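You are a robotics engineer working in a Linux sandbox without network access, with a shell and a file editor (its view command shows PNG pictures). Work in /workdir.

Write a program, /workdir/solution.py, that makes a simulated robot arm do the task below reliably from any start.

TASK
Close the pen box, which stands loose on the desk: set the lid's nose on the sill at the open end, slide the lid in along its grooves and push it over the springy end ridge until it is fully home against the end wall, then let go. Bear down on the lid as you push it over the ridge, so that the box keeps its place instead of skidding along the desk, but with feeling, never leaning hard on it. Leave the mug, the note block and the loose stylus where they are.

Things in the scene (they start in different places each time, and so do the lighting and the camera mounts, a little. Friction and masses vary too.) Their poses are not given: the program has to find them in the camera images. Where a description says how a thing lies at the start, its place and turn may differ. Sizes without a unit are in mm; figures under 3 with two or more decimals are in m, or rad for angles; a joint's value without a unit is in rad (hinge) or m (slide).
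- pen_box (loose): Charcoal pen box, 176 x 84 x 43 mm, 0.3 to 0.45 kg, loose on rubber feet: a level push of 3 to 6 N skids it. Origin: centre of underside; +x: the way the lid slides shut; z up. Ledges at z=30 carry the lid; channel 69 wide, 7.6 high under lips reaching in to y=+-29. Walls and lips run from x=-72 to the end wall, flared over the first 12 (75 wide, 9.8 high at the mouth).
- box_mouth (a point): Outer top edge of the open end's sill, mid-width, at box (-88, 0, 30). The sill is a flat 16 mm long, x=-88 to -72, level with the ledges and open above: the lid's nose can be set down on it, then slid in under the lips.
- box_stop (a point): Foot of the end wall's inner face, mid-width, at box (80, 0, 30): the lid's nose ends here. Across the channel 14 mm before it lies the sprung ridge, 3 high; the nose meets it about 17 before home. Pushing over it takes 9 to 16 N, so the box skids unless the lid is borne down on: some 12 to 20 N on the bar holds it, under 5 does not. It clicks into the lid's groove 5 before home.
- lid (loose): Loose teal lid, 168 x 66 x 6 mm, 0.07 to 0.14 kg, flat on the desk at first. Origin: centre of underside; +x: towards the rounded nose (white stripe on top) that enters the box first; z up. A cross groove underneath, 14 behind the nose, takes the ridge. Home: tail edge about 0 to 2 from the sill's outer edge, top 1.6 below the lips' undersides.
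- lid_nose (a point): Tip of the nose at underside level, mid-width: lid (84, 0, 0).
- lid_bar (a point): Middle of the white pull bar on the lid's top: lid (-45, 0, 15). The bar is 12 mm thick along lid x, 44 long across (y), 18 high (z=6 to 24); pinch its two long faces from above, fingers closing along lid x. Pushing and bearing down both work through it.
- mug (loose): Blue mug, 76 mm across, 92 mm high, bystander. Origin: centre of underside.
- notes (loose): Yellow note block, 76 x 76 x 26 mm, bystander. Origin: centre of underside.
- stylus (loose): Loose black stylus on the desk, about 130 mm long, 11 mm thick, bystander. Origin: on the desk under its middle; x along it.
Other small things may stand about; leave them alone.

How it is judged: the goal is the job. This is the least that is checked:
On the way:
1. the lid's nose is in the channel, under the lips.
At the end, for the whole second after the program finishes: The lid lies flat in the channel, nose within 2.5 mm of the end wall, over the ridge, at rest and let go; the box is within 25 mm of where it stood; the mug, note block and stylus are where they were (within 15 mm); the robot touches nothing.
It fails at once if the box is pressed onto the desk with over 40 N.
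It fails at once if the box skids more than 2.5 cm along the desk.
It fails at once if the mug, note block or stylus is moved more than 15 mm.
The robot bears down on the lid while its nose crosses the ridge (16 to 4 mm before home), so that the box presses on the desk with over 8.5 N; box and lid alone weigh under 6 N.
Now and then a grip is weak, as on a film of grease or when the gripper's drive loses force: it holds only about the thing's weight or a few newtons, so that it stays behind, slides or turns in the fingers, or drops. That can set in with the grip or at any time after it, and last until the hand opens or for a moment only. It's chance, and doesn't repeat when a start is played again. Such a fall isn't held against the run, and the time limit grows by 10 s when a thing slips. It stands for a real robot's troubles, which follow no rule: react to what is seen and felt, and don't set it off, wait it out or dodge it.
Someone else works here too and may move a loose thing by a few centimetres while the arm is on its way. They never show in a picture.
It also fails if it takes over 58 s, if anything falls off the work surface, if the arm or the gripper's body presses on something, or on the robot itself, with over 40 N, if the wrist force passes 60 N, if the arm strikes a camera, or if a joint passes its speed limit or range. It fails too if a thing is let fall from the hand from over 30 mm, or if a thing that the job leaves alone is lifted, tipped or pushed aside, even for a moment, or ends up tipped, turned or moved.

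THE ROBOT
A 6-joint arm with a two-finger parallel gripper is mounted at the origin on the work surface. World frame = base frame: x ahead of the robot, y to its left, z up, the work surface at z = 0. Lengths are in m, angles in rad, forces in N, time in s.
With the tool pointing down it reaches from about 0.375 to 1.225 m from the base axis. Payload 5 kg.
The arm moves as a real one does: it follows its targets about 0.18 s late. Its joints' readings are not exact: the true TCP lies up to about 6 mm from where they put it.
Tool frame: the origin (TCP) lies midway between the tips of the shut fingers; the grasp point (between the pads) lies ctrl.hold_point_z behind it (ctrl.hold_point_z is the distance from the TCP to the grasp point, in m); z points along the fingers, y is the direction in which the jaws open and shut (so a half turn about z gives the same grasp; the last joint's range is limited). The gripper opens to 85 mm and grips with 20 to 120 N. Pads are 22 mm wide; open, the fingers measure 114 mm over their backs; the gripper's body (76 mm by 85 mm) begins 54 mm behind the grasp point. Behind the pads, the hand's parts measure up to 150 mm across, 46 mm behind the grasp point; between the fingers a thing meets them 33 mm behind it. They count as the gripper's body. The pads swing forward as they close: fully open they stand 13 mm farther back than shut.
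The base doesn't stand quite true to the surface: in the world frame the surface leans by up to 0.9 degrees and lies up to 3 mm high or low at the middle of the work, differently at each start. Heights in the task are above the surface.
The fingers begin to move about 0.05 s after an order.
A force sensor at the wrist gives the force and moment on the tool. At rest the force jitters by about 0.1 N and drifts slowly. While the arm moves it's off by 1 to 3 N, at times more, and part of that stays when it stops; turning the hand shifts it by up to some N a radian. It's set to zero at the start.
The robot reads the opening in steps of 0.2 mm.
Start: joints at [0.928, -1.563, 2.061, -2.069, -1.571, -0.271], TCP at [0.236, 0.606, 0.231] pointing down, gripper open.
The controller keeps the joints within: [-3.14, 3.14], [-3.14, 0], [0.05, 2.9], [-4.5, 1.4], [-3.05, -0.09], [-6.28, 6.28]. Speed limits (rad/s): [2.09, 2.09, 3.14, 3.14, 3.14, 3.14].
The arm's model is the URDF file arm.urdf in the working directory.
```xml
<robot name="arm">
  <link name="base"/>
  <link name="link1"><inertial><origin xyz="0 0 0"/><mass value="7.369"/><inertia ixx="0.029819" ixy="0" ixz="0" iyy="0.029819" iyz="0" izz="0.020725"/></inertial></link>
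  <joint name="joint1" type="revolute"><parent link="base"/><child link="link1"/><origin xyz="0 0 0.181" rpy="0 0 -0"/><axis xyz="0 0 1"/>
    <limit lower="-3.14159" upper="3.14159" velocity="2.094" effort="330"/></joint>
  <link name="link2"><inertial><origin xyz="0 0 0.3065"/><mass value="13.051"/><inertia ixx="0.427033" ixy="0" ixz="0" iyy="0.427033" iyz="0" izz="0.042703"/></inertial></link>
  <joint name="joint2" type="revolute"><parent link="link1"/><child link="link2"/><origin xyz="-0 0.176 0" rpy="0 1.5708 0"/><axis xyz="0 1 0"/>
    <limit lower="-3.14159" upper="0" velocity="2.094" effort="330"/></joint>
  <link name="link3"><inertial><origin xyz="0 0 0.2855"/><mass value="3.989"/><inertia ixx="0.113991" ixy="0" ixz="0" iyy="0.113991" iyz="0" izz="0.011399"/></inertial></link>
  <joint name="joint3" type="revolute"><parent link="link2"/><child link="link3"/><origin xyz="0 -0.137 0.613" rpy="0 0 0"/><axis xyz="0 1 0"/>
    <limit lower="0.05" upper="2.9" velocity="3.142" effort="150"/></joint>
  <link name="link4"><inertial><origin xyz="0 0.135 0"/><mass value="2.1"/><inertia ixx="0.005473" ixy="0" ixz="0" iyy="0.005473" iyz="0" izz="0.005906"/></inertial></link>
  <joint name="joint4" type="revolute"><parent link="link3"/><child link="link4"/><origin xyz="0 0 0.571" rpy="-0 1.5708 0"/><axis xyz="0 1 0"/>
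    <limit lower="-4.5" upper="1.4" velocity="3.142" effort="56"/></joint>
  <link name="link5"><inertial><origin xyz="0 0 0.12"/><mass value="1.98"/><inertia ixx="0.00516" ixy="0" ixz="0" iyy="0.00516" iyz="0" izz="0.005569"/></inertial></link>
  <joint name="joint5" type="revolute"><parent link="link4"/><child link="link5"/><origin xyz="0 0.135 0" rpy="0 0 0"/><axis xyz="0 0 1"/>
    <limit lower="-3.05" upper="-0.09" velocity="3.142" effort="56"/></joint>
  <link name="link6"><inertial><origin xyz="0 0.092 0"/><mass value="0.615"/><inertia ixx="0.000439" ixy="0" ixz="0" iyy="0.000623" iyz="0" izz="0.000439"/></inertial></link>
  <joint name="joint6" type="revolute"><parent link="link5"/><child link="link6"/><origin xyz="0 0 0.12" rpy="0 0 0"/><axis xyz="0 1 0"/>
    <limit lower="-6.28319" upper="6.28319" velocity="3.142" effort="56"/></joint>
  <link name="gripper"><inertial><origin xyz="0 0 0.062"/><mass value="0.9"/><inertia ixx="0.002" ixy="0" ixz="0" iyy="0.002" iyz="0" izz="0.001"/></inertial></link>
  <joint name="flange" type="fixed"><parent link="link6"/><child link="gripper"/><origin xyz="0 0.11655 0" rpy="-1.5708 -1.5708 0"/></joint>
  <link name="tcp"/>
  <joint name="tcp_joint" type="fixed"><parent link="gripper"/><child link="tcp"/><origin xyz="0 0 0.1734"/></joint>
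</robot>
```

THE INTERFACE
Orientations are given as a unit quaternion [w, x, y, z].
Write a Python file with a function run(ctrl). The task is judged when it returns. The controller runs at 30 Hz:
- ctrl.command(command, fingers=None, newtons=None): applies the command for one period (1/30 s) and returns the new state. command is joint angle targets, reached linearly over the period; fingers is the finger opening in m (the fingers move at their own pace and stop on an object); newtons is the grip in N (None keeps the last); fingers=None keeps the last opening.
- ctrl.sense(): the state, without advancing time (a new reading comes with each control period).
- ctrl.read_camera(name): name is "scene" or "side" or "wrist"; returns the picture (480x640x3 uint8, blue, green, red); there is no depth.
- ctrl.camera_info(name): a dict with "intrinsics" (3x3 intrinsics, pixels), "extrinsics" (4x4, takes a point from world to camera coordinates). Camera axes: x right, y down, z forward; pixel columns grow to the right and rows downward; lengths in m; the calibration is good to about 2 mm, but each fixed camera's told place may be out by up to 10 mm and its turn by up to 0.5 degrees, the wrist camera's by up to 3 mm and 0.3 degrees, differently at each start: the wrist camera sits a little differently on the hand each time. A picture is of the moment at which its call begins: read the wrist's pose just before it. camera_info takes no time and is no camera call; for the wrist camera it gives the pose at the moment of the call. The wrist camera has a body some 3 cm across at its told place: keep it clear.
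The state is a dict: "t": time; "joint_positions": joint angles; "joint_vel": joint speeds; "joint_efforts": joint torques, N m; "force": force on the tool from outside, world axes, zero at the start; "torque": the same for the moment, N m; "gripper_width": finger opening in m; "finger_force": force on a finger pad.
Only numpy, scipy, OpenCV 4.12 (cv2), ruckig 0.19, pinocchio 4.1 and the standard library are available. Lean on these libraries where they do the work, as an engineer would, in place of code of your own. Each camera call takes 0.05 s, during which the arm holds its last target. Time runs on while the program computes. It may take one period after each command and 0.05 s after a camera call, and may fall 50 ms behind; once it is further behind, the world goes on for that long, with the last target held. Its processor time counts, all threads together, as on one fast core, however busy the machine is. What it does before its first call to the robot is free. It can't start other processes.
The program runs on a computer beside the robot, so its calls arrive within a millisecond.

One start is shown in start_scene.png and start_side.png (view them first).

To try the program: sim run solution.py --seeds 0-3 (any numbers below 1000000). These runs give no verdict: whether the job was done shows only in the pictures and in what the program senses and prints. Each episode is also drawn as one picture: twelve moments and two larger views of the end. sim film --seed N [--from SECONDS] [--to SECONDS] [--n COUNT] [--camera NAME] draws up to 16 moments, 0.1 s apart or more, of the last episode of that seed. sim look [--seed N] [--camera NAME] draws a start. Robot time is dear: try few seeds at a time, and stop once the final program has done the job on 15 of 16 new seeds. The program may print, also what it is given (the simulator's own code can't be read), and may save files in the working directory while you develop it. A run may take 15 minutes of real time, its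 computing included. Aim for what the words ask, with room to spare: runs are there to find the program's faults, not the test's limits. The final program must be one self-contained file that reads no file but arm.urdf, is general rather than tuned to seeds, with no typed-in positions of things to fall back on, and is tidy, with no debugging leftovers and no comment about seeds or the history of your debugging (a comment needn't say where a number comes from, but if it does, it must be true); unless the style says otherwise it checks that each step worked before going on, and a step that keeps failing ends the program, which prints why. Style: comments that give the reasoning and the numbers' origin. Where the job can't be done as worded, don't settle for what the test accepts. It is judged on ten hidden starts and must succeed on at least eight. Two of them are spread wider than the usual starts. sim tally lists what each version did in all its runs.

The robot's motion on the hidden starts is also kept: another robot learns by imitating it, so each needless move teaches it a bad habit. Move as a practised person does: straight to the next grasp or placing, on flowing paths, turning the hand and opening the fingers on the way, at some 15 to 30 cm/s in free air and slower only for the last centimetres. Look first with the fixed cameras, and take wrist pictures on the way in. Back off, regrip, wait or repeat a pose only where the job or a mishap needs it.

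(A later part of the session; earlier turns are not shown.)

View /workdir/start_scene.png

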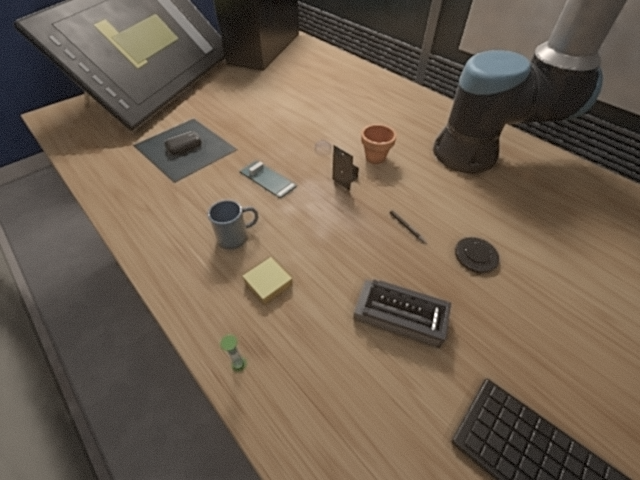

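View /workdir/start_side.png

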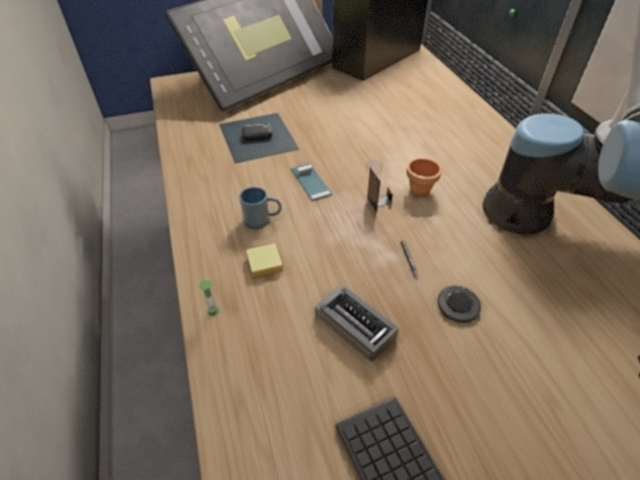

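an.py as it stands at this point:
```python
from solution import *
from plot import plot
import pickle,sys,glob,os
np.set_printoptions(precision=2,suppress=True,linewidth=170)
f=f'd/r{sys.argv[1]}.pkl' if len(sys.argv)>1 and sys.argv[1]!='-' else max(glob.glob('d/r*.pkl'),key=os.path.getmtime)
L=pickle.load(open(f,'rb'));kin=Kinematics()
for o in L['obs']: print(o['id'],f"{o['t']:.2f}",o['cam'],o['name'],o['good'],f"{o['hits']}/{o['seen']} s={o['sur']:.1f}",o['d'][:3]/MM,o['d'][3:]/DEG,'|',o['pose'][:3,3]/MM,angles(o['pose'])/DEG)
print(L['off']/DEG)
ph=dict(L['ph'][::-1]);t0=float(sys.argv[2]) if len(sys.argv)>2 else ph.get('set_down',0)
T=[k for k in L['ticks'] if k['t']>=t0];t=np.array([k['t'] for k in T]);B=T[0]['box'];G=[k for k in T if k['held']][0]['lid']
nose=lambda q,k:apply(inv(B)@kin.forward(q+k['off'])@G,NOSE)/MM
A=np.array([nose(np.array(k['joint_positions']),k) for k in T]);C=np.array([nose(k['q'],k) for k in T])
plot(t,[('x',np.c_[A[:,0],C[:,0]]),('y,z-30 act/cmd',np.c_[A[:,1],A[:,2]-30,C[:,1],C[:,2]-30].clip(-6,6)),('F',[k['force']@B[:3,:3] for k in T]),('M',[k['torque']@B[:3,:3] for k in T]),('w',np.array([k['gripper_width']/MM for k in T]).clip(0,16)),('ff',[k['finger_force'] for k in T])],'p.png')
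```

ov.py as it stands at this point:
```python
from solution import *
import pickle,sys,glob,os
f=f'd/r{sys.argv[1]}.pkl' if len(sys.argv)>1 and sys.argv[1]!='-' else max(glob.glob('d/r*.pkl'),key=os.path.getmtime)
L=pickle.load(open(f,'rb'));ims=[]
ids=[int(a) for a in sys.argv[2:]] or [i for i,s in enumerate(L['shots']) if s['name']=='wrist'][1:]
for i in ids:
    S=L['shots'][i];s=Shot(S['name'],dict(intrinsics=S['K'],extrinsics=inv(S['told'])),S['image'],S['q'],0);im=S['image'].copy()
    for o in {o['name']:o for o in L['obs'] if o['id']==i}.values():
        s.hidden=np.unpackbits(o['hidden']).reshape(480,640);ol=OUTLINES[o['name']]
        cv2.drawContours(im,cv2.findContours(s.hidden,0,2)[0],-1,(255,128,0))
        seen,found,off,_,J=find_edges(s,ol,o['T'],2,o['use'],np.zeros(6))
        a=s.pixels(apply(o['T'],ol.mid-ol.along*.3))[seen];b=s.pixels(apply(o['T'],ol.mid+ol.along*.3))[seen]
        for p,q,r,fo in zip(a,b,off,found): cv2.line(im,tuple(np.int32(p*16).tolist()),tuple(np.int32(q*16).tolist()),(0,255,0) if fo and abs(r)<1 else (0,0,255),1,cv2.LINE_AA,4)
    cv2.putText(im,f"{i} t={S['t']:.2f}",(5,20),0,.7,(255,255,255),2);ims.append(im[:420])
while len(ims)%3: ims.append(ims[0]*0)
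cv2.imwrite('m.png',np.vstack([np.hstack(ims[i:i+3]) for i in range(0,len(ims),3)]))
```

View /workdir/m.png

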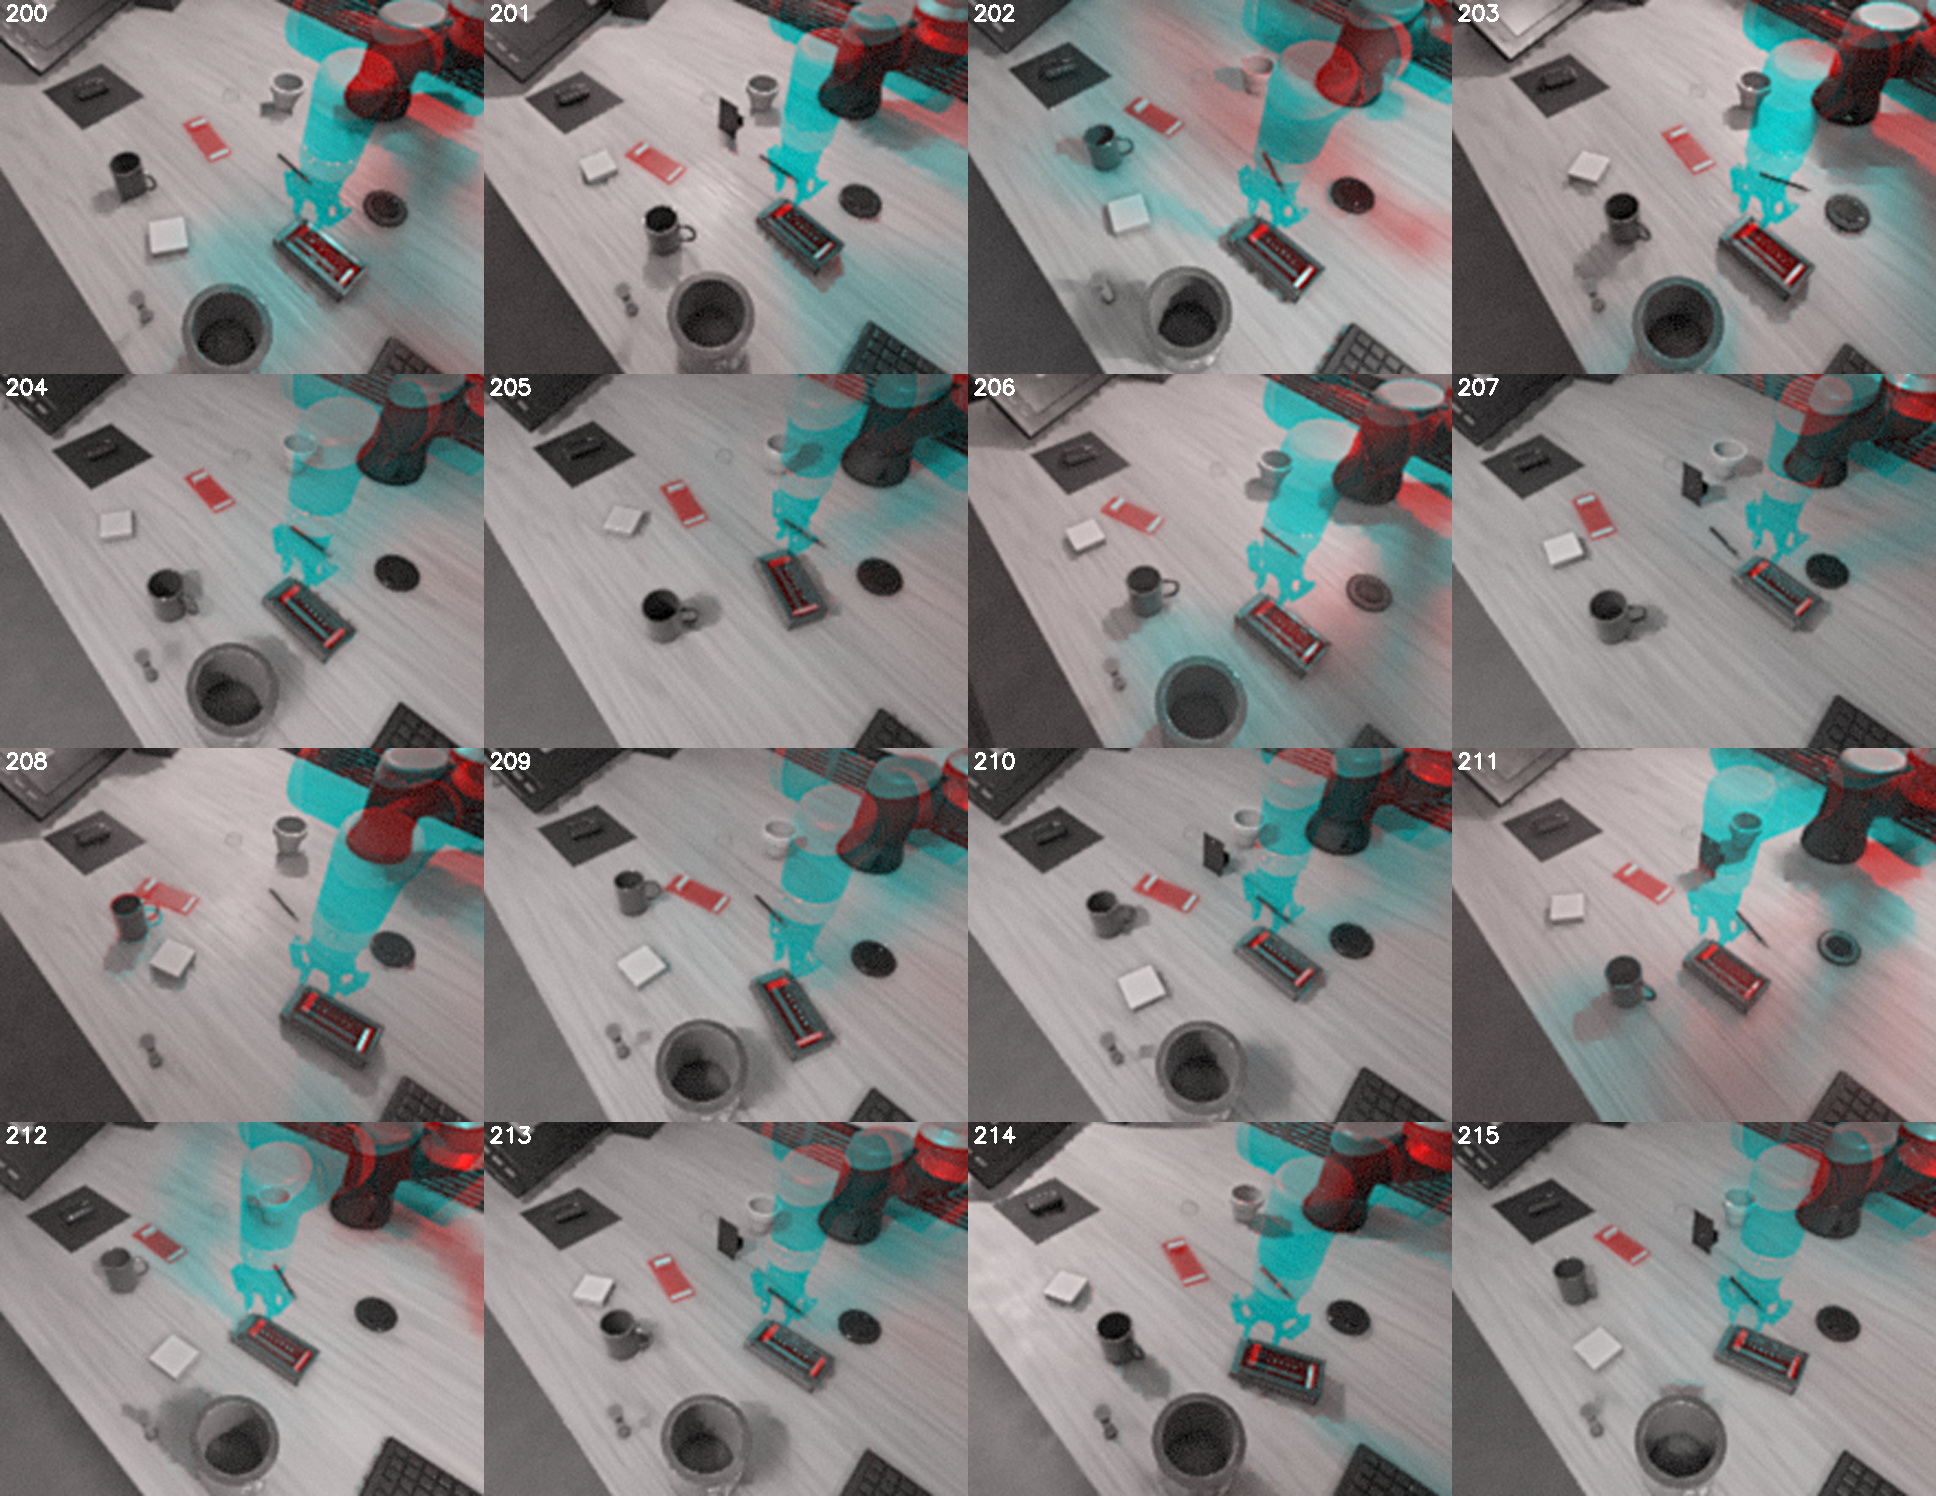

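```bash
cd /workdir; sim film --seed 208 --from 4.2 --to 7.2 --n 16 --camera wrist; cp pics/$(ls -t pics | head -1) f1.png; sim film --seed 208 --from 4.2 --to 7.2 --n 16 --camera side;  cp pics/$(ls -t pics | head -1) f2.png; sim run dev.py --seeds 208-208 | grep -v drawn
```

View /workdir/f1.png

View /workdir/f2.png

```text
picture: /workdir/pics/part_1_208.png
picture: /workdir/pics/part_2_208.png
seed 208: ran (29.02 s, 0.16 s of it while the program computed)
  peaks (forces smoothed over 0.04 s; joint_speed as a share of its limit): {'wrist_N': 22.45, 'joint_speed': 0.39}
  printed:
    At 11.1 s lost sight of the box.
    Closed: the nose is seen 0.1 mm from the end wall.
    943763 survey@0.0 reach@0.0 pinch@5.06 carry@5.46 set_down@11.09 recover@11.09 put_down@11.09 let_go@12.19 find_lid@13.26 reach@13.26 pinch@14.84 carry@15.21 set_down@19.98 slide@20.77 let_go@26.61 verify@27.68
1 run
```

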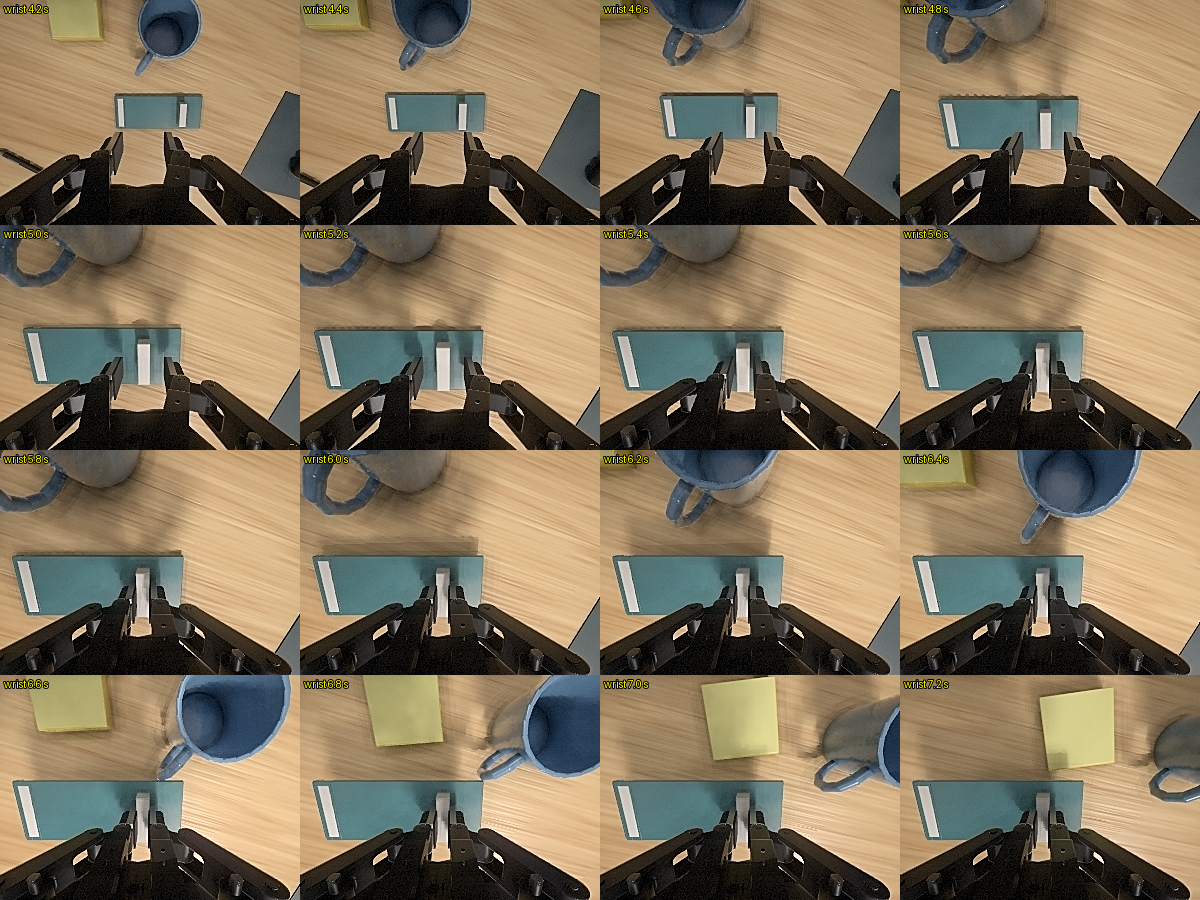

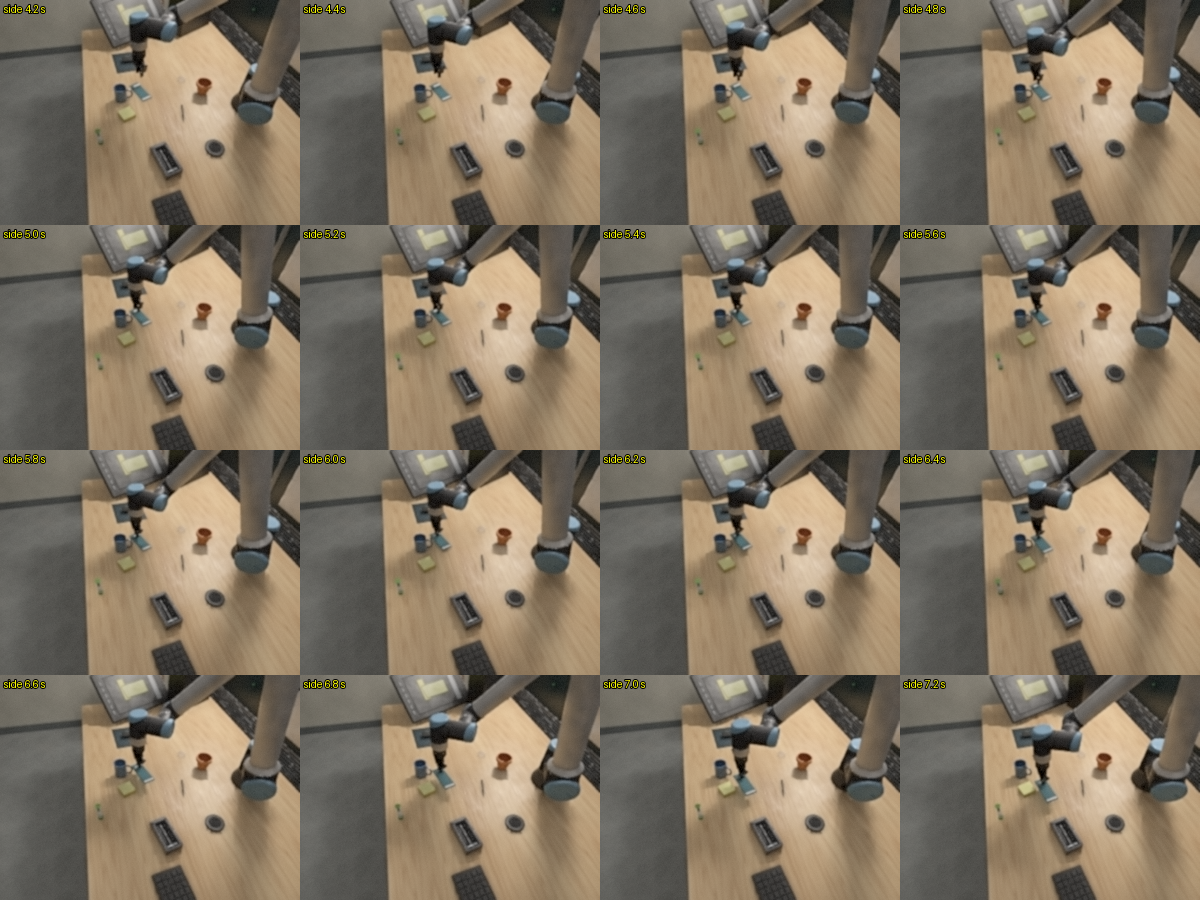

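```bash
cd /workdir; python an.py 943763 | grep box; python - <<'E'
import pickle
L=pickle.load(open('d/r943763.pkl','rb'));print([i for i,s in enumerate(L['shots']) if s['name']!='wrist'])
E
python ov.py 943763 $(python -c "
import pickle
L=pickle.load(open('d/r943763.pkl','rb'));print(*[i for i,s in enumerate(L['shots']) if s['name']!='wrist' and 5<s['t']<12][:6])")
```

View /workdir/m.png

```text
1 0.00 scene box True 59/62 s=0.4 [2.06 2.14 5.44] [-0.11 -0.65 -0.48] | [585.6 254.4   0.5] [ -0.02  -0.09 101.65]
2 0.00 side box True 60/62 s=1.0 [-4.79 -5.12 -4.09] [-0.07  0.21  0.65] | [588.17 253.53   0.3 ] [ -0.02  -0.04 102.07]
3 1.57 scene box True 57/62 s=0.3 [-0.15  0.38 -0.59] [ 0.05 -0.21 -0.29] | [589.66 253.38   1.24] [  0.16  -0.24 101.91]
4 1.69 wrist box True 62/62 s=1.2 [1.54 4.68 0.03] [-0.83  0.21 -0.08] | [585.96 253.65   1.02] [  0.1   -0.18 101.84]
5 2.04 wrist box True 61/62 s=1.5 [0.74 1.07 1.04] [-0.19  0.61  0.05] | [584.91 254.31   1.17] [  0.1   -0.14 101.8 ]
6 2.42 wrist box True 55/62 s=2.5 [0.73 0.75 3.89] [ 0.64 -0.43 -0.03] | [584.29 254.53   2.34] [  0.19  -0.29 101.77]
7 2.81 wrist box True 53/62 s=1.5 [-0.76 -0.61  2.46] [ 0.11 -0.01  0.02] | [584.33 254.02   2.3 ] [  0.16  -0.24 101.84]
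8 3.16 wrist box True 36/54 s=9.6 [-0.28 -0.28  2.39] [-0.57  1.98  0.03] | [587.72 240.66   3.27] [ -0.2    0.61 -78.1 ]
20 7.86 scene box False 41/62 s=8.3 [ -4.53  -6.44 -10.41] [-0.73 -1.03  0.15] | [586.95 241.21   2.93] [  0.01   0.46 -78.02]
21 7.86 side box False 44/62 s=18.8 [ -1.55  -6.31 -16.66] [-0.26 -0.41  0.34] | [586.95 241.21   2.93] [  0.01   0.46 -78.02]
28 10.43 scene box False 31/62 s=25.0 [ -7.86 -10.01 -16.49] [-1.3  -2.06  0.38] | [586.94 241.19   2.95] [  0.     0.46 -78.02]
29 10.43 side box False 35/62 s=37.8 [  8.4  -15.25 -44.55] [-1.47  0.11 -0.2 ] | [586.94 241.19   2.95] [  0.     0.46 -78.02]
30 11.09 scene box False 46/62 s=19.9 [ -5.29 -16.29 -26.77] [-2.8  -1.54  0.55] | [586.94 241.19   2.95] [  0.     0.46 -78.02]
31 11.09 side box False 45/62 s=21.7 [  3.78 -10.68 -26.81] [-2.09  1.18 -0.18] | [586.94 241.19   2.95] [  0.     0.46 -78.02]
32 13.26 wrist box True 32/32 s=0.9 [-11.66  -0.87  -0.8 ] [ 0.25 -0.01  0.05] | [583.52 254.55   2.86] [  0.03  -0.4  101.88]
33 13.26 scene box True 51/62 s=0.3 [-0.6   0.56 -1.91] [ 0.14  0.   -0.17] | [583.6  254.32   2.78] [  0.04  -0.39 101.85]
34 13.26 side box True 53/62 s=0.8 [-4.19  1.78 -6.9 ] [-0.34  0.88  0.12] | [583.62 254.19   2.7 ] [  0.02  -0.38 101.88]
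43 16.98 scene box False 23/62 s=25.7 [ -0.54  17.38 -29.21] [-6.95 -0.75  0.07] | [582.58 254.57   2.36] [  0.1   -0.38 101.9 ]
44 16.98 side box False 25/62 s=24.4 [ 18.87 -20.65  42.56] [ 3.41 -1.54 -0.23] | [582.58 254.57   2.36] [  0.1   -0.38 101.9 ]
49 18.77 scene box False 21/62 s=22.8 [ -1.67  17.46 -30.83] [-6.14  1.49 -0.19] | [582.57 254.6    2.34] [  0.1   -0.38 101.9 ]
50 18.77 side box True 47/62 s=1.3 [-4.44  1.94 -5.03] [-1.19  1.18  0.49] | [602.46 229.87   2.39] [  0.06  -0.36 102.02]
53 19.98 scene box True 49/62 s=2.1 [-2.32 -3.52  5.74] [-0.78  0.74 -0.33] | [602.94 228.43   2.34] [  0.04  -0.35 101.82]
57 27.68 wrist box True 24/24 s=1.7 [ 2.7   1.09 -0.61] [-0.2  -0.02 -0.49] | [601.53 230.81   2.22] [  0.04  -0.36 101.34]
[1, 2, 3, 9, 20, 21, 28, 29, 30, 31, 33, 34, 43, 44, 49, 50, 53]
```

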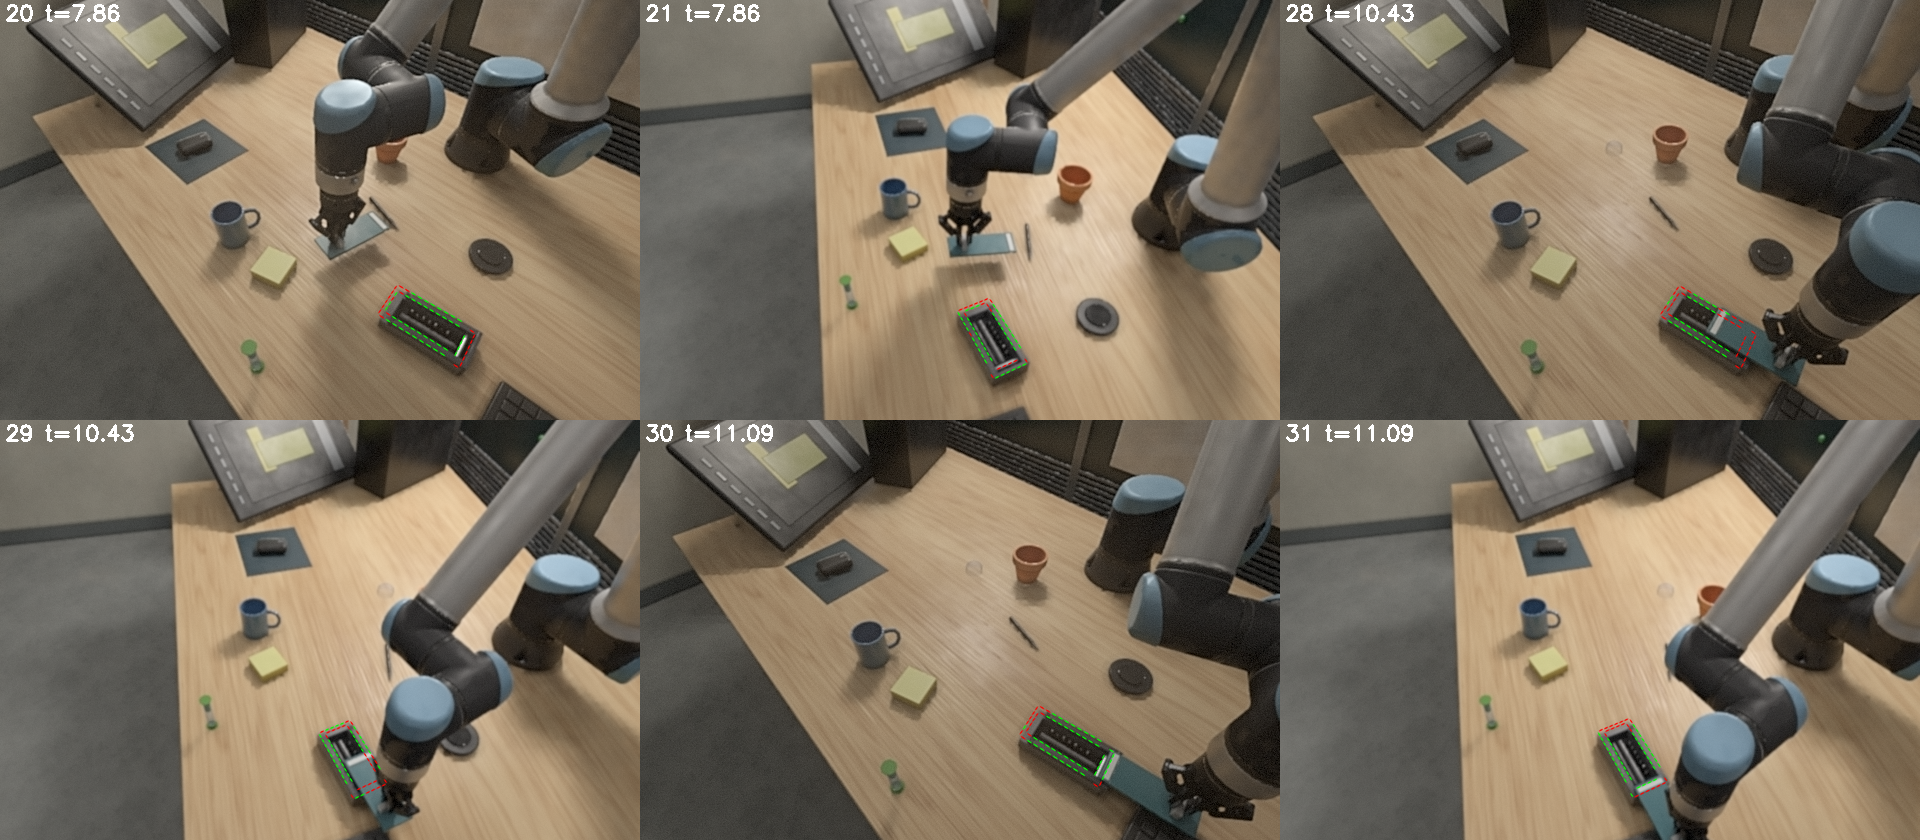

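```bash
cd /workdir && sed -n 1,520p solution.py
```

```bash
cd /workdir && sed -n 520,800p solution.py
```

```bash
cd /workdir && sed -n 800,1200p solution.py; cat dev.py edlib.py an.py t5.py; ls d | wc -l
```

```text
"""Close the pen box: take the lid by its bar, set its nose on the sill, slide it in and press it home.

Seeing   The straight edges of box and lid are fitted in every picture. One Kalman filter holds their
         poses together with the errors of the cameras' mounts, of the joints' readings and of the desk.
Moving   Free moves follow Bezier curves, timed by ruckig, and bend towards each new sighting.
Feeling  In the channel the hand gives way to the wrist force; over the ridge it holds a set load.
Mishaps  Whatever goes wrong ends the same way: let go safely, see where the lid lies, go on from there.

Poses are 4x4 matrices. The "hand" frame lies at the TCP with the axes of a lid that it holds: x along
the jaws' travel towards the nose, z up. Sizes of the box and lid are those of the task's description.
"""
import cv2
import numpy as np
import pinocchio as pin
from ruckig import InputParameter, Ruckig, RuckigError, Synchronization, Trajectory
from scipy.interpolate import BPoly
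from scipy.linalg import toeplitz
from scipy.ndimage import median_filter

cv2.setNumThreads(1)            # all threads' time counts, so more threads would only add overhead
inv, norm = np.linalg.inv, np.linalg.norm
MM, DEG = 1e-3, np.pi / 180
UP = np.array([0, 0, 1.])

PERIOD, CAMERA_CALL = 1 / 30, .05  # the controller's period, and how long a camera call holds the arm
EXPOSURE = .025                 # s; about what the wrist pictures' blur shows in dim light
WORK_CENTRE, WORK_HALF = np.array([.6, 0]), np.array([.33, .55])    # the desk in reach, searched as a whole

NOSE = np.array([.084, 0, 0])   # on the lid
BAR_X = -.045
TIPS_Z = .009                   # fingertips 3 mm above the lid's top: 15 of the bar's 18 mm are in the pads
LEDGE_Z = .030                  # on the box
MOUTH_X, LIPS_X = -.088, -.072  # the sill lies between these
SILL_X = -.081                  # where the nose is set down: about 8 mm of room either way
CAUGHT_X = -.055                # with the nose past the flare, the lips carry the lid on their own
RIDGE_X, HOME_X = .063, .080    # where the nose meets the ridge and the end wall

# How far this arm's joints stand from their readings: the mean of fits to the pictures of seven trials.
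# The filter only starts from here.
JOINT_OFFSETS = np.array([.3, -.05, .05, -.27, .31, -.68]) * DEG

OPEN = .040                     # 14 mm of room on both sides of the bar, yet narrow beside the mug
PINCH = 20                      # N; the pads swing forward under load and would press the lid on the desk
GRIP = 80                       # N; the push (up to some 20 N) acts along the jaws and must not part them
BEAR = 17                       # N; among the 12 to 20 N that hold the box, and far from the 40 N limit
ATTEMPTS = 4                    # some 14 s each, so more would not fit in the time allowed


class Mishap(Exception):
    """A step did not work out, but the job can be taken up again."""


class GiveUp(Exception):
    """The job cannot be finished."""


# ------------------------------------------------------------------------------------------- geometry

def frame(xyz=(0, 0, 0), rpy=(0, 0, 0)):
    return pin.SE3(pin.rpy.rpyToMatrix(*map(float, rpy)), np.array(xyz, float)).homogeneous


def untwist(d):
    return pin.exp6(np.asarray(d, float)).homogeneous


def adjoint(T):
    return pin.SE3(T).action


def apply(T, points):
    return np.asarray(points) @ T[:3, :3].T + T[:3, 3]


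def angles(T):
    return pin.rpy.matrixToRpy(T[:3, :3])


def difference(A, B):
    """The shift and the rotation vector, in world axes, that take pose B to pose A."""
    return np.r_[A[:3, 3] - B[:3, 3], pin.log3(A[:3, :3] @ B[:3, :3].T)]


def displaced(T, d):
    return pin.SE3(pin.exp3(d[3:]) @ T[:3, :3], T[:3, 3] + d[:3]).homogeneous


def spread(mm, deg):
    """Covariance of a pose, from its standard deviations along and about its own axes."""
    return np.diag(np.r_[np.ones(3) * mm * MM, np.ones(3) * deg * DEG] ** 2)


ROUGH = spread(5, np.array([.6, .6, 3]))                        # the error of a search by colour
LYING = spread(np.array([15, 15, .5]), np.array([.1, .1, 4]))   # anywhere nearby, but flat on the desk
FALLEN = spread(8, np.array([6, 4, 4]))                         # between two of the guessed ways to lean


def lid_shift(A, B):
    """How far the nose's corners or the bar's foot move between two poses of the lid."""
    points = np.array([(.084, .033, 0), (.084, -.033, 0), (BAR_X, 0, 0)])
    return norm(apply(A, points) - apply(B, points), axis=1).max()


def ease(u):
    u = np.clip(u, 0, 1)
    return u * u * (3 - 2 * u)


def beyond(value, band):
    """The part of a value that lies outside a dead band."""
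    return value - np.clip(value, -band, band)


class Kinematics:
    def __init__(self):
        self.model = pin.buildModelFromUrdf("arm.urdf")
        tcp = self.model.frames[self.model.getFrameId("tcp")]
        turn = pin.SE3(np.array([[0., -1, 0], [-1, 0, 0], [0, 0, -1]]), np.zeros(3))
        self.hand = self.model.addFrame(
            pin.Frame("hand", tcp.parentJoint, tcp.placement * turn, pin.FrameType.OP_FRAME))
        self.data = self.model.createData()

    def forward(self, q):
        pin.framesForwardKinematics(self.model, self.data, q)
        return self.data.oMf[self.hand].homogeneous

    def jacobian(self, q):
        return pin.computeFrameJacobian(self.model, self.data, q, self.hand)

    def inverse(self, T, q):
        for _ in range(10):
            error = pin.log6(pin.SE3(inv(self.forward(q)) @ T)).vector
            if norm(error) < 1e-7:
                return q
            q = q + np.linalg.solve(self.jacobian(q), error)
        raise GiveUp("the hand cannot reach the place")


# --------------------------------------------------------------------------------------------- vision

# What happens on crossing an edge outwards: grey gets warm, teal ends, it gets darker, it gets lighter.
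GREY, TEAL, LIGHT, DARK = range(4)


class Outline:
    """A thing's straight edges (in mm), cut into short pieces that are each looked for on their own."""

    def __init__(self, edges, piece):
        rows = []
        for a, b, out, kind, side in edges:
            a, b = np.array(a, float), np.array(b, float)
            n = max(1, round(norm(b - a) / piece))
            rows += [np.r_[a + (b - a) * (i + .5) / n, (b - a) / n, out, 0, kind, side] for i in range(n)]
        rows = np.array(rows)
        self.mid, self.along, self.out = rows[:, 0:3] * MM, rows[:, 3:6] * MM, rows[:, 6:9]
        self.kind, self.side = rows[:, 9].astype(int), rows[:, 10] * MM
        self.across = self.out[:, 0] != 0


def lengthwise(x0, x1, y, z, sign, kind, side=0):
    return [((x0, s * y, z), (x1, s * y, z), (0, s * sign), kind, side) for s in (-1, 1)]


def crosswise(x, y, z, sign, kind, side=0):
    return [((x, -y, z), (x, y, z), (sign, 0), kind, side)]


OUTLINES = {
    # Only the top faces: the box's flanks mirror the desk and cannot be told from it. The tenths of a
    # millimetre, and the place of the lid's stripe, were measured in wrist pictures.
    "box": Outline(lengthwise(-58, 86, 41.8, 42.6, 1, GREY) + lengthwise(-58, 78, 29, 42.6, -1, LIGHT)
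                   + crosswise(87.8, 40, 42.6, 1, GREY) + crosswise(80, 27, 42.6, -1, LIGHT)
                   + crosswise(-87.7, 40, 30, -1, GREY) + crosswise(-72.1, 27, 30, 1, LIGHT)
                   + lengthwise(-87, -75, 41.6, 30, 1, GREY), 14),
    "lid": Outline(lengthwise(-82, 78, 33, 6, 1, TEAL, 6) + crosswise(-84, 31, 6, -1, TEAL, 6)
                   + crosswise(77, 26, 6, 1, LIGHT) + crosswise(66.8, 26, 6, -1, LIGHT)
                   + lengthwise(68, 76, 28.1, 6, 1, LIGHT), 14),
    # The tips of the fully open pads in the hand frame, where they show on average over a dozen starts.
    "pads": Outline([((s * 42.7, -7, 13.5), (s * 42.7, 10, 13.5), (-s, 0), DARK, 0) for s in (-1, 1)]
                    + [((s * 43.5, -9, 13.5), (s * 47.5, -9, 13.5), (0, -1), DARK, 0) for s in (-1, 1)], 2.2),
}
SLABS = {"box": (.176, .084, .036), "lid": (.168, .066, .006)}    # length, width, height of what is seen


class Shot:
    """One picture, with the camera's told pose and a mask of what is known to be in the way."""

    def __init__(self, name, info, image, q, dq):
        self.name, self.image, self.q, self.dq = name, image, q, dq
        self.sweep = np.zeros(6)        # the camera's own motion during the exposure, as a twist
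        self.K = np.array(info["intrinsics"])
        self.told = inv(np.array(info["extrinsics"]))
        self.hidden = np.zeros(image.shape[:2], np.uint8)

    def pixels(self, points):
        p = points @ self.K.T
        return p[..., :2] / np.maximum(p[..., 2:], 1e-3)

    def silhouette(self, T, low, high):
        """Mask of a cuboid that has pose T in the camera's frame."""
        corners = np.array(np.meshgrid(*zip(low, high))).reshape(3, -1).T
        hull = cv2.convexHull(np.int32(self.pixels(apply(T, corners)).clip(-5000, 5000)))
        return cv2.fillConvexPoly(np.zeros_like(self.hidden), hull, 1)

    def hide_fingers(self, opening):
        """The fingers' outline as read off wrist pictures, with some 8 px of margin."""
        tip = 28 + 1150 * opening
        knuckle = 104 + 1600 * opening
        half = np.array([(tip, 280), (tip + 38, 325), (knuckle, 335), (340, 335 + .62 * (340 - knuckle)), (340, 480)])
        outline = np.vstack([half, half[::-1] * (-1, 1)]) + (302, 0)
        cv2.fillPoly(self.hidden, [np.int32(outline)], 1)

    def shows(self, uv):
        h, w = self.hidden.shape
        u, v = np.round(uv).astype(int).T
        inside = (u > 2) & (u < w - 3) & (v > 2) & (v < h - 3)
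        return inside & (self.hidden[v.clip(0, h - 1), u.clip(0, w - 1)] == 0)


def find_edges(shot, outline, T, reach, use, sweep):
    """Look for each piece of an outline, at pose T in the camera's frame, up to `reach` px to its sides.

    Gives the pieces in view and, for those, whether an edge was found, its offset and its blur (px), and
    the offset's derivative by the pose. `sweep` is the camera's motion past the thing in the exposure."""
    ray = inv(T)[:3, 3] - outline.mid
    flank_shows = (ray * outline.out).sum(1) / norm(ray, axis=1) > .45     # then the colour ends at its foot
    mid = outline.mid - np.outer(flank_shows * outline.side, UP)
    P = apply(T, mid)
    uv = shot.pixels(P)
    along = shot.pixels(apply(T, mid + outline.along / 2)) - shot.pixels(apply(T, mid - outline.along / 2))
    normal = along[:, ::-1] * (1, -1) / (norm(along, axis=1, keepdims=True) + 1e-9)
    normal *= np.sign(((shot.pixels(apply(T, mid + outline.out * MM)) - uv) * normal).sum(1, keepdims=True))
    seen = use & shot.shows(uv + along / 2) & shot.shows(uv - along / 2) & shot.shows(uv + 3 * normal)
    if not seen.any():
        return seen, np.zeros(0, bool), np.zeros(0), np.zeros(0), np.zeros((0, 6))
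    mid, P, uv, along, normal, kind = (a[seen] for a in (mid, P, uv, along, normal, outline.kind))
    g = np.c_[normal, -(normal * P[:, :2]).sum(1) / P[:, 2]] * shot.K[0, 0] / P[:, 2:] @ T[:3, :3]
    J = np.c_[g, np.cross(mid, g)]
    blur = np.minimum(np.abs(J @ adjoint(inv(T)) @ sweep), 9)

    # Colour profiles across the pieces in half-pixel steps, each averaged over 7 lines against noise.
    # A median some 1.6 mm wide wipes out the hairline seams that run beside some edges.
    half = 2 * reach + 3 + int(2 * blur.max())
    steps = np.arange(-half, half + 1) / 2
    grid = (uv[:, None, None] + along[:, None, None] * np.linspace(-.42, .42, 7)[:, None, None]
            + normal[:, None, None] * steps[:, None]).astype(np.float32)
    strip = cv2.remap(shot.image, grid.reshape(-1, len(steps), 2), None, cv2.INTER_LINEAR,
                      borderMode=cv2.BORDER_REPLICATE).reshape(len(uv), 7, -1, 3).mean(1)
    strip = median_filter(strip, (1, 1 + 2 * int(1.6 * MM * shot.K[0, 0] / max(P[:, 2].mean(), .1)), 1), mode="nearest")
    # A blurred edge is a row of ghost edges; smoothing as wide as the blur makes one of them, at its middle.
    kernel = np.exp(-.5 * (np.arange(len(steps), dtype=np.float32) / 2 / np.float32(.2 + .35 * blur)[:, None]) ** 2)
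    kernel = np.where(kernel > 1e-4, kernel, 0)[:, toeplitz(np.arange(len(steps)))]
    strip = kernel @ np.float32(strip) / kernel.sum(2, keepdims=True)
    # Shares of the brightness are blind to shadows. They saturate so that the first change counts,
    # not the larger one from a mirroring flank to the desk behind it.
    total = strip.sum(2) + 20
    warm, red = (strip[..., 2] - strip[..., 0]) / total, (strip[..., 2] - strip[..., 1]) / total
    cue = np.choose(kind[:, None], [((warm - warm.min(1, keepdims=True)) / .09).clip(0, 1),
                                    ((red - red.min(1, keepdims=True)) / .14).clip(0, 1),
                                    -np.log(total), np.log(total)])
    rise, at, rows = cue[:, 4:] - cue[:, :-4], steps[2:-2], np.arange(len(uv))
    far = np.abs(at) / (reach + .5 + blur[:, None] / 3)
    best = (rise * (1 - .4 * far ** 2) * (far <= 1))[:, 1:-1].argmax(1) + 1
    found = rise[rows, best] > .12 / (1 + blur / 4)
    # The cue says which edge it is; the peak of the plain colour gradient says just where.
    slope = norm(strip[:, 3:-1] - strip[:, 1:-3], axis=2)
    best = (slope * (np.abs(at - at[best, None]) <= 1 + blur[:, None] / 3))[:, 1:-1].argmax(1) + 1
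    a, b, c = (slope[rows, best + k] for k in (-1, 0, 1))
    return seen, found, at[best] + .5 * (.5 * (c - a) / np.maximum(2 * b - a - c, 1e-6)).clip(-1, 1), blur, J

class Fit:
    """Robust Gauss-Newton fit of an outline, expected at pose T in the camera's frame with covariance S."""

    def __init__(self, shot, outline, T, S, reach, use=True, guess=None):
        d, prior = np.zeros(6) if guess is None else pin.log6(pin.SE3(inv(T) @ guess)).vector, inv(S)
        for r in (reach, max(2, reach // 2), 2, 2):
            seen, found, offset, blur, J = find_edges(shot, outline, T @ untwist(d), r, use, shot.sweep)
            step, noise, slack = np.zeros(6), max(.5, r / 6), 1 + blur / 10
            for scale in np.geomspace(r, 1.6 * noise, 5):
                w = found / (1 + ((offset - J @ step) / (scale * slack)) ** 2) ** 2 / (noise * slack) ** 2
                self.information = J.T @ (J * w[:, None])
                step = np.linalg.solve(self.information + prior, J.T @ (w * offset) - prior @ d)
            d = d + step
        on_edge = found & (np.abs(offset - J @ step) < slack)
        self.change, self.pose, self.hits, self.seen = d, T @ untwist(d), int(on_edge.sum()), len(on_edge)
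        self.surprise = d @ prior @ d       # chi-square with six degrees of freedom: over 30 is not chance
        # Long and short edges must each match, for a thing shifted lengthwise still matches the long ones.
        groups = [on_edge[group[seen]] for group in (outline.across, ~outline.across) if (group & use).sum() >= 7]
        self.in_view = bool(groups) and all(len(group) >= 3 for group in groups)
        self.good = self.in_view and all(group.mean() >= .55 for group in groups) and self.surprise < 30


def bar_shows(shot, T):
    """Whether the lid, at pose T in the camera's frame, is whiter at its bar than at the other end."""
    x, y = np.mgrid[-.006:.007:.002, -.015:.016:.005]

    def whiteness(at):
        u, v = np.round(shot.pixels(apply(T, np.stack([x + at, y, np.full_like(x, .02)], 2)))).astype(int).T
        return shot.image[v.clip(0, 479), u.clip(0, 639), 2].mean()     # teal has little red in it

    return whiteness(BAR_X) > whiteness(-BAR_X)


def top_view(shot, camera, centre, half, z, cell):
    """The picture laid onto the level plane at height z (rows along y), and where it is valid."""
    plane = np.array([[cell, 0, centre[0] - half[0]], [0, cell, centre[1] - half[1]], [0, 0, z], [0, 0, 1]])
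    H, size = shot.K @ inv(camera)[:3] @ plane, tuple(int(2 * h / cell) + 1 for h in half)
    flags = cv2.WARP_INVERSE_MAP | cv2.INTER_LINEAR
    view = cv2.warpPerspective(cv2.blur(shot.image, (3, 3)), H, size, flags=flags)
    valid = cv2.warpPerspective(np.uint8(shot.hidden == 0) * 255, H, size, flags=flags) == 255
    return view.astype(np.float32), valid


def likeness(name, view, valid):
    """How much each cell looks like the lid, the box, or anything but desk (0 to 1)."""
    if not valid.any():
        return np.zeros(valid.shape, np.float32)
    b, g, r = view.transpose(2, 0, 1)
    # The desk fills most of the view, and glare can wash colours out by half: compare with the desk.
    wood = max(np.percentile((r - b)[valid], 70), 20)
    if name == "lid":
        like = ((g - r + 6) / 14).clip(0, 1) * ((g - b + 12) / 8).clip(0, 1)
    elif name == "box":
        like = ((.68 - (r - b) / wood) / .25).clip(0, 1) * ((r - g + 9) / 6).clip(0, 1)
    else:
        total = view.sum(2) + 20
        red = (r - g) / total
        like = (np.abs(red / np.median(red[valid]) - 1) > .45) | (total < .62 * cv2.medianBlur(np.uint8(total / 4), 61) * 4)
    return np.where(valid, like, .3).astype(np.float32)


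def search(name, views, centre, half, yaws, cell, count=1, lift=0):
    """The best places (x, y, yaw) for a rectangle of the thing's colour with other colours round it."""
    length, width, z = SLABS[name]
    n = int(.115 / cell)
    half = np.ones(2) * half + n * cell
    like = np.mean([likeness(name, *top_view(*view, centre, half, z + lift, cell)) for view in views], 0)
    y, x = np.mgrid[-n:n + 1, -n:n + 1] * cell
    scores = []
    for c, s in zip(np.cos(yaws), np.sin(yaws)):
        out = np.maximum(np.abs(x * c + y * s) - length / 2, np.abs(y * c - x * s) - width / 2)
        inner, ring = (.5 - out / cell).clip(0, 1), (out / cell - .5).clip(0, 1) * (out < .02)
        scores.append(cv2.matchTemplate(like, np.float32(inner / inner.sum() - ring / ring.sum()), cv2.TM_CCORR))
    scores, places, apart = np.array(scores), [], int(.06 / cell)
    for _ in range(count):
        k, row, col = np.unravel_index(scores.argmax(), scores.shape)
        places.append((*(centre[:2] - half + (np.array([col, row]) + n) * cell), yaws[k]))
        scores[:, max(0, row - apart):row + apart, max(0, col - apart):col + apart] = -1
    return places


class World:
    """Kalman filter over the joints' offsets, six poses, and the delay of the wrist's pictures: in dim
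    light they blur, and a blurred edge shows where it was some milliseconds ago."""
    BLOCKS = ("joints", "wrist", "scene", "side", "desk", "box", "lid")
    SIZE = 6 * len(BLOCKS) + 1

    def __init__(self, kin, mount):
        self.kin, self.mount = kin, mount
        self.at = {name: slice(6 * i, 6 * i + 6) for i, name in enumerate(self.BLOCKS)}
        self.pose = {name: np.eye(4) for name in self.BLOCKS[1:]}        # cameras: corrections to the told poses
        self.pose["desk"] = frame(np.r_[WORK_CENTRE, 0])
        self.offsets, self.delay = JOINT_OFFSETS.copy(), .003
        self.held = False                                               # then the lid's pose is in the hand frame
        # Standard deviations: a good half of the bounds that the robot's description gives.
        self.P = np.zeros((self.SIZE, self.SIZE))
        self.P[-1, -1] = .005 ** 2
        self.loosen("joints", np.eye(6) * .003 ** 2)
        self.loosen("wrist", spread(2, .2))
        self.loosen("scene", spread(6, .3))
        self.loosen("side", spread(6, .3))
        self.loosen("desk", spread(np.array([0, 0, 2]), np.array([.5, .5, 0])))

    def loosen(self, name, covariance):
        self.P[self.at[name], self.at[name]] += covariance

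    def place(self, name, T, covariance, on=None):
        """Start a thing's estimate afresh; a thing that lies `on` another shares that one's errors."""
        F = np.eye(self.SIZE)
        F[self.at[name]] = 0
        if on:
            F[self.at[name], self.at[on]] = adjoint(inv(T) @ self.pose[on])
        self.P, self.pose[name] = F @ self.P @ F.T, T
        self.loosen(name, covariance)

    def on_desk(self, T):
        """The pose nearest to T that lies flat on the desk."""
        local = inv(self.pose["desk"]) @ T
        return self.pose["desk"] @ frame((*local[:2, 3], 0), (0, 0, angles(local)[2]))

    def hand(self, shot):
        return shot.told @ inv(self.mount) @ untwist(self.kin.jacobian(shot.q) @ (self.offsets - self.delay * shot.dq))

    def camera(self, shot):
        return (self.hand(shot) @ self.mount if shot.name == "wrist" else shot.told) @ self.pose[shot.name]

    def predict(self, shot, name):
        """A thing's pose in the camera's frame, its derivative by the state, and its covariance."""
        in_hand = name == "pads" or (name == "lid" and self.held)
        pose = self.pose.get(name, np.eye(4))
        T = inv(self.mount @ self.pose["wrist"] if in_hand else self.camera(shot)) @ pose
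        H = np.zeros((6, self.SIZE))
        H[:, self.at[shot.name]] = -adjoint(inv(T))
        if name in self.at:
            H[:, self.at[name]] = np.eye(6)
        if shot.name == "wrist" and not in_hand:
            H[:, self.at["joints"]] = -adjoint(inv(pose) @ self.hand(shot)) @ self.kin.jacobian(shot.q)
            H[:, -1] = -H[:, self.at["joints"]] @ shot.dq
        # Light and blur move whole edges by a fraction of a pixel, which no number of pieces averages
        # out. That matters most for the distance, read from the size, and for the tilts.
        ray = inv(T)[:3, 3]
        blur = norm(H[:3, -1]) * 2 * max(self.delay, .002) / MM
        pixel = norm(ray) / shot.K[0, 0] / MM * (1 if shot.name == "wrist" else 2) + .2 * blur
        floor = spread(.3 * pixel, np.minimum(pixel * np.array([.8, .4, .08]), 1.5))
        floor[:3, :3] += np.outer(ray, ray) * (pixel / 200) ** 2
        return T, H, H @ self.P @ H.T + floor

    def fit(self, shot, name, use=True, guess=None):
        """Fit a thing near a guess, or else near where it is expected, looking as far as it is uncertain."""
        T, _, S = self.predict(shot, name)
        doubt = np.sqrt(S[0, 0] + S[1, 1]) * shot.K[0, 0] / norm(T[:3, 3])
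        reach = int(np.clip(2 * doubt, 4, 12)) if guess is None else 2
        return Fit(shot, OUTLINES[name], T, S, reach, use, guess)

    def observe(self, shot, name, use=True, guess=None):
        """Fit a thing and, if it is there, learn from it."""
        fit = self.fit(shot, name, use, guess)
        if fit.good:
            _, H, S = self.predict(shot, name)
            gain = self.P @ H.T @ inv(S)
            self.P -= gain @ (S - inv(inv(S) + fit.information)) @ gain.T
            self.P = (self.P + self.P.T) / 2
            change = gain @ fit.change
            self.offsets, self.delay = self.offsets + change[self.at["joints"]], self.delay + change[-1]
            for block in self.pose:
                self.pose[block] = self.pose[block] @ untwist(change[self.at[block]])
        return fit.good

    def best_fit(self, shot, name, guesses, covariance):
        """The best of the fits from several guessed world poses."""
        view = inv(self.camera(shot))
        reach = 8 if shot.name == "wrist" else 4
        return max((Fit(shot, OUTLINES[name], view @ T, covariance, reach) for T in guesses),
                   key=lambda fit: (fit.good, fit.hits))

    def discover(self, shots, name):
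        """Find a thing anywhere in reach, in the fixed cameras' pictures."""
        views = [(shot, self.camera(shot)) for shot in shots]
        options = []
        for x, y, yaw in search(name, views, WORK_CENTRE, WORK_HALF, np.arange(0, 180, 7.5) * DEG, .005, 3):
            near = [search(name, [view], np.array([x, y]), .018, yaw + np.arange(-6, 7, 3) * DEG, .003)[0]
                    for view in views]
            for flip in (0, np.pi):
                fits = [self.best_fit(shot, name, [frame((*p[:2], 0), (0, 0, p[2] + flip))], ROUGH)
                        for shot, p in zip(shots, near)]
                score = sum(fit.hits for fit in fits)
                if name == "lid":       # from afar its outline is nearly the same both ways; the white bar is not
                    score += 10 * sum(bar_shows(shot, fit.pose) for shot, fit in zip(shots, fits))
                options.append((score, fits))
        fits = max(options, key=lambda option: option[0])[1]
        sure = [(shot, camera @ fit.pose, fit.pose) for (shot, camera), fit in zip(views, fits)
                if fit.hits >= .55 * len(OUTLINES[name].mid)]
        if not sure:
            return False
        first, last = sure[0][1], sure[-1][1]
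        self.place(name, self.on_desk(displaced(first, difference(last, first) / 2)), LYING, "desk")
        for shot, _, pose in sure:
            self.observe(shot, name, guess=pose)
        return True

    def follow(self, shot, name):
        """Observe a thing that lies on the desk; if it fits better somewhere nearby, it has been moved."""
        fit = self.fit(shot, name)
        if fit.in_view and not (fit.good and fit.hits >= .85 * fit.seen):
            old, camera = self.pose[name], self.camera(shot)
            x, y, yaw = search(name, [(shot, camera)], old[:3, 3], .07,
                               angles(old)[2] + np.arange(-32, 33, 4) * DEG, .004)[0]
            flips = (0, np.pi) if shot.name == "wrist" else (0,)        # from close by, the ends differ clearly
            other = self.best_fit(shot, name, [self.on_desk(frame((x, y, 0), (0, 0, yaw + f))) for f in flips], ROUGH)
            if (other.good and other.hits >= .4 * len(OUTLINES[name].mid)
                    and (fit.surprise >= 30 or other.hits > fit.hits + .12 * fit.seen)):
                # The errors that are still unknown may explain the new place; if not, the thing has moved.
                again = self.fit(shot, name, guess=other.pose)
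                if not again.good or again.hits < .9 * other.hits:
                    self.place(name, self.on_desk(camera @ other.pose), LYING, "desk")
                return self.observe(shot, name, guess=other.pose)
        return self.observe(shot, name)


class Clutter:
    """Maps of where the desk is not bare: anything at all, and things too tall to carry the lid over."""
    CELL = .005

    def __init__(self, world, shots):
        views = []
        for shot in shots:
            camera = world.camera(shot)
            for name, top in (("box", .043), ("lid", .024)):
                half = np.array(SLABS[name][:2]) / 2 + .008
                shot.hidden |= shot.silhouette(inv(camera) @ world.pose[name], (*-half, 0), (*half, top))
            views.append((shot, camera))

        def covered(*heights):
            return [likeness("any", *top_view(*view, WORK_CENTRE, WORK_HALF, z, self.CELL)) > .5
                    for view in views for z in heights]

        # A tall thing covers its place at both heights, from both cameras; the stylus is too thin for that.
        tall = cv2.morphologyEx(np.uint8(np.all(covered(.03, .07), 0)), cv2.MORPH_OPEN, np.ones((3, 3)))
        self.room = {kind: cv2.distanceTransform(np.uint8(mask == 0), cv2.DIST_L2, 3) * self.CELL
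                     for kind, mask in (("any", np.any(covered(.006), 0)), ("tall", tall))}

    def gap(self, lid, kind):
        """About how far the lid at this pose is from the nearest such thing, seen from above."""
        spine = apply(lid, np.outer(np.linspace(-.06, .06, 5), (1, 0, 0)))[:, :2]
        room = self.room[kind]
        col, row = np.int32((spine - WORK_CENTRE + WORK_HALF) / self.CELL + .5).T
        return room[row.clip(0, room.shape[0] - 1), col.clip(0, room.shape[1] - 1)].min() - .04


# --------------------------------------------------------------------------------------------- motion
```

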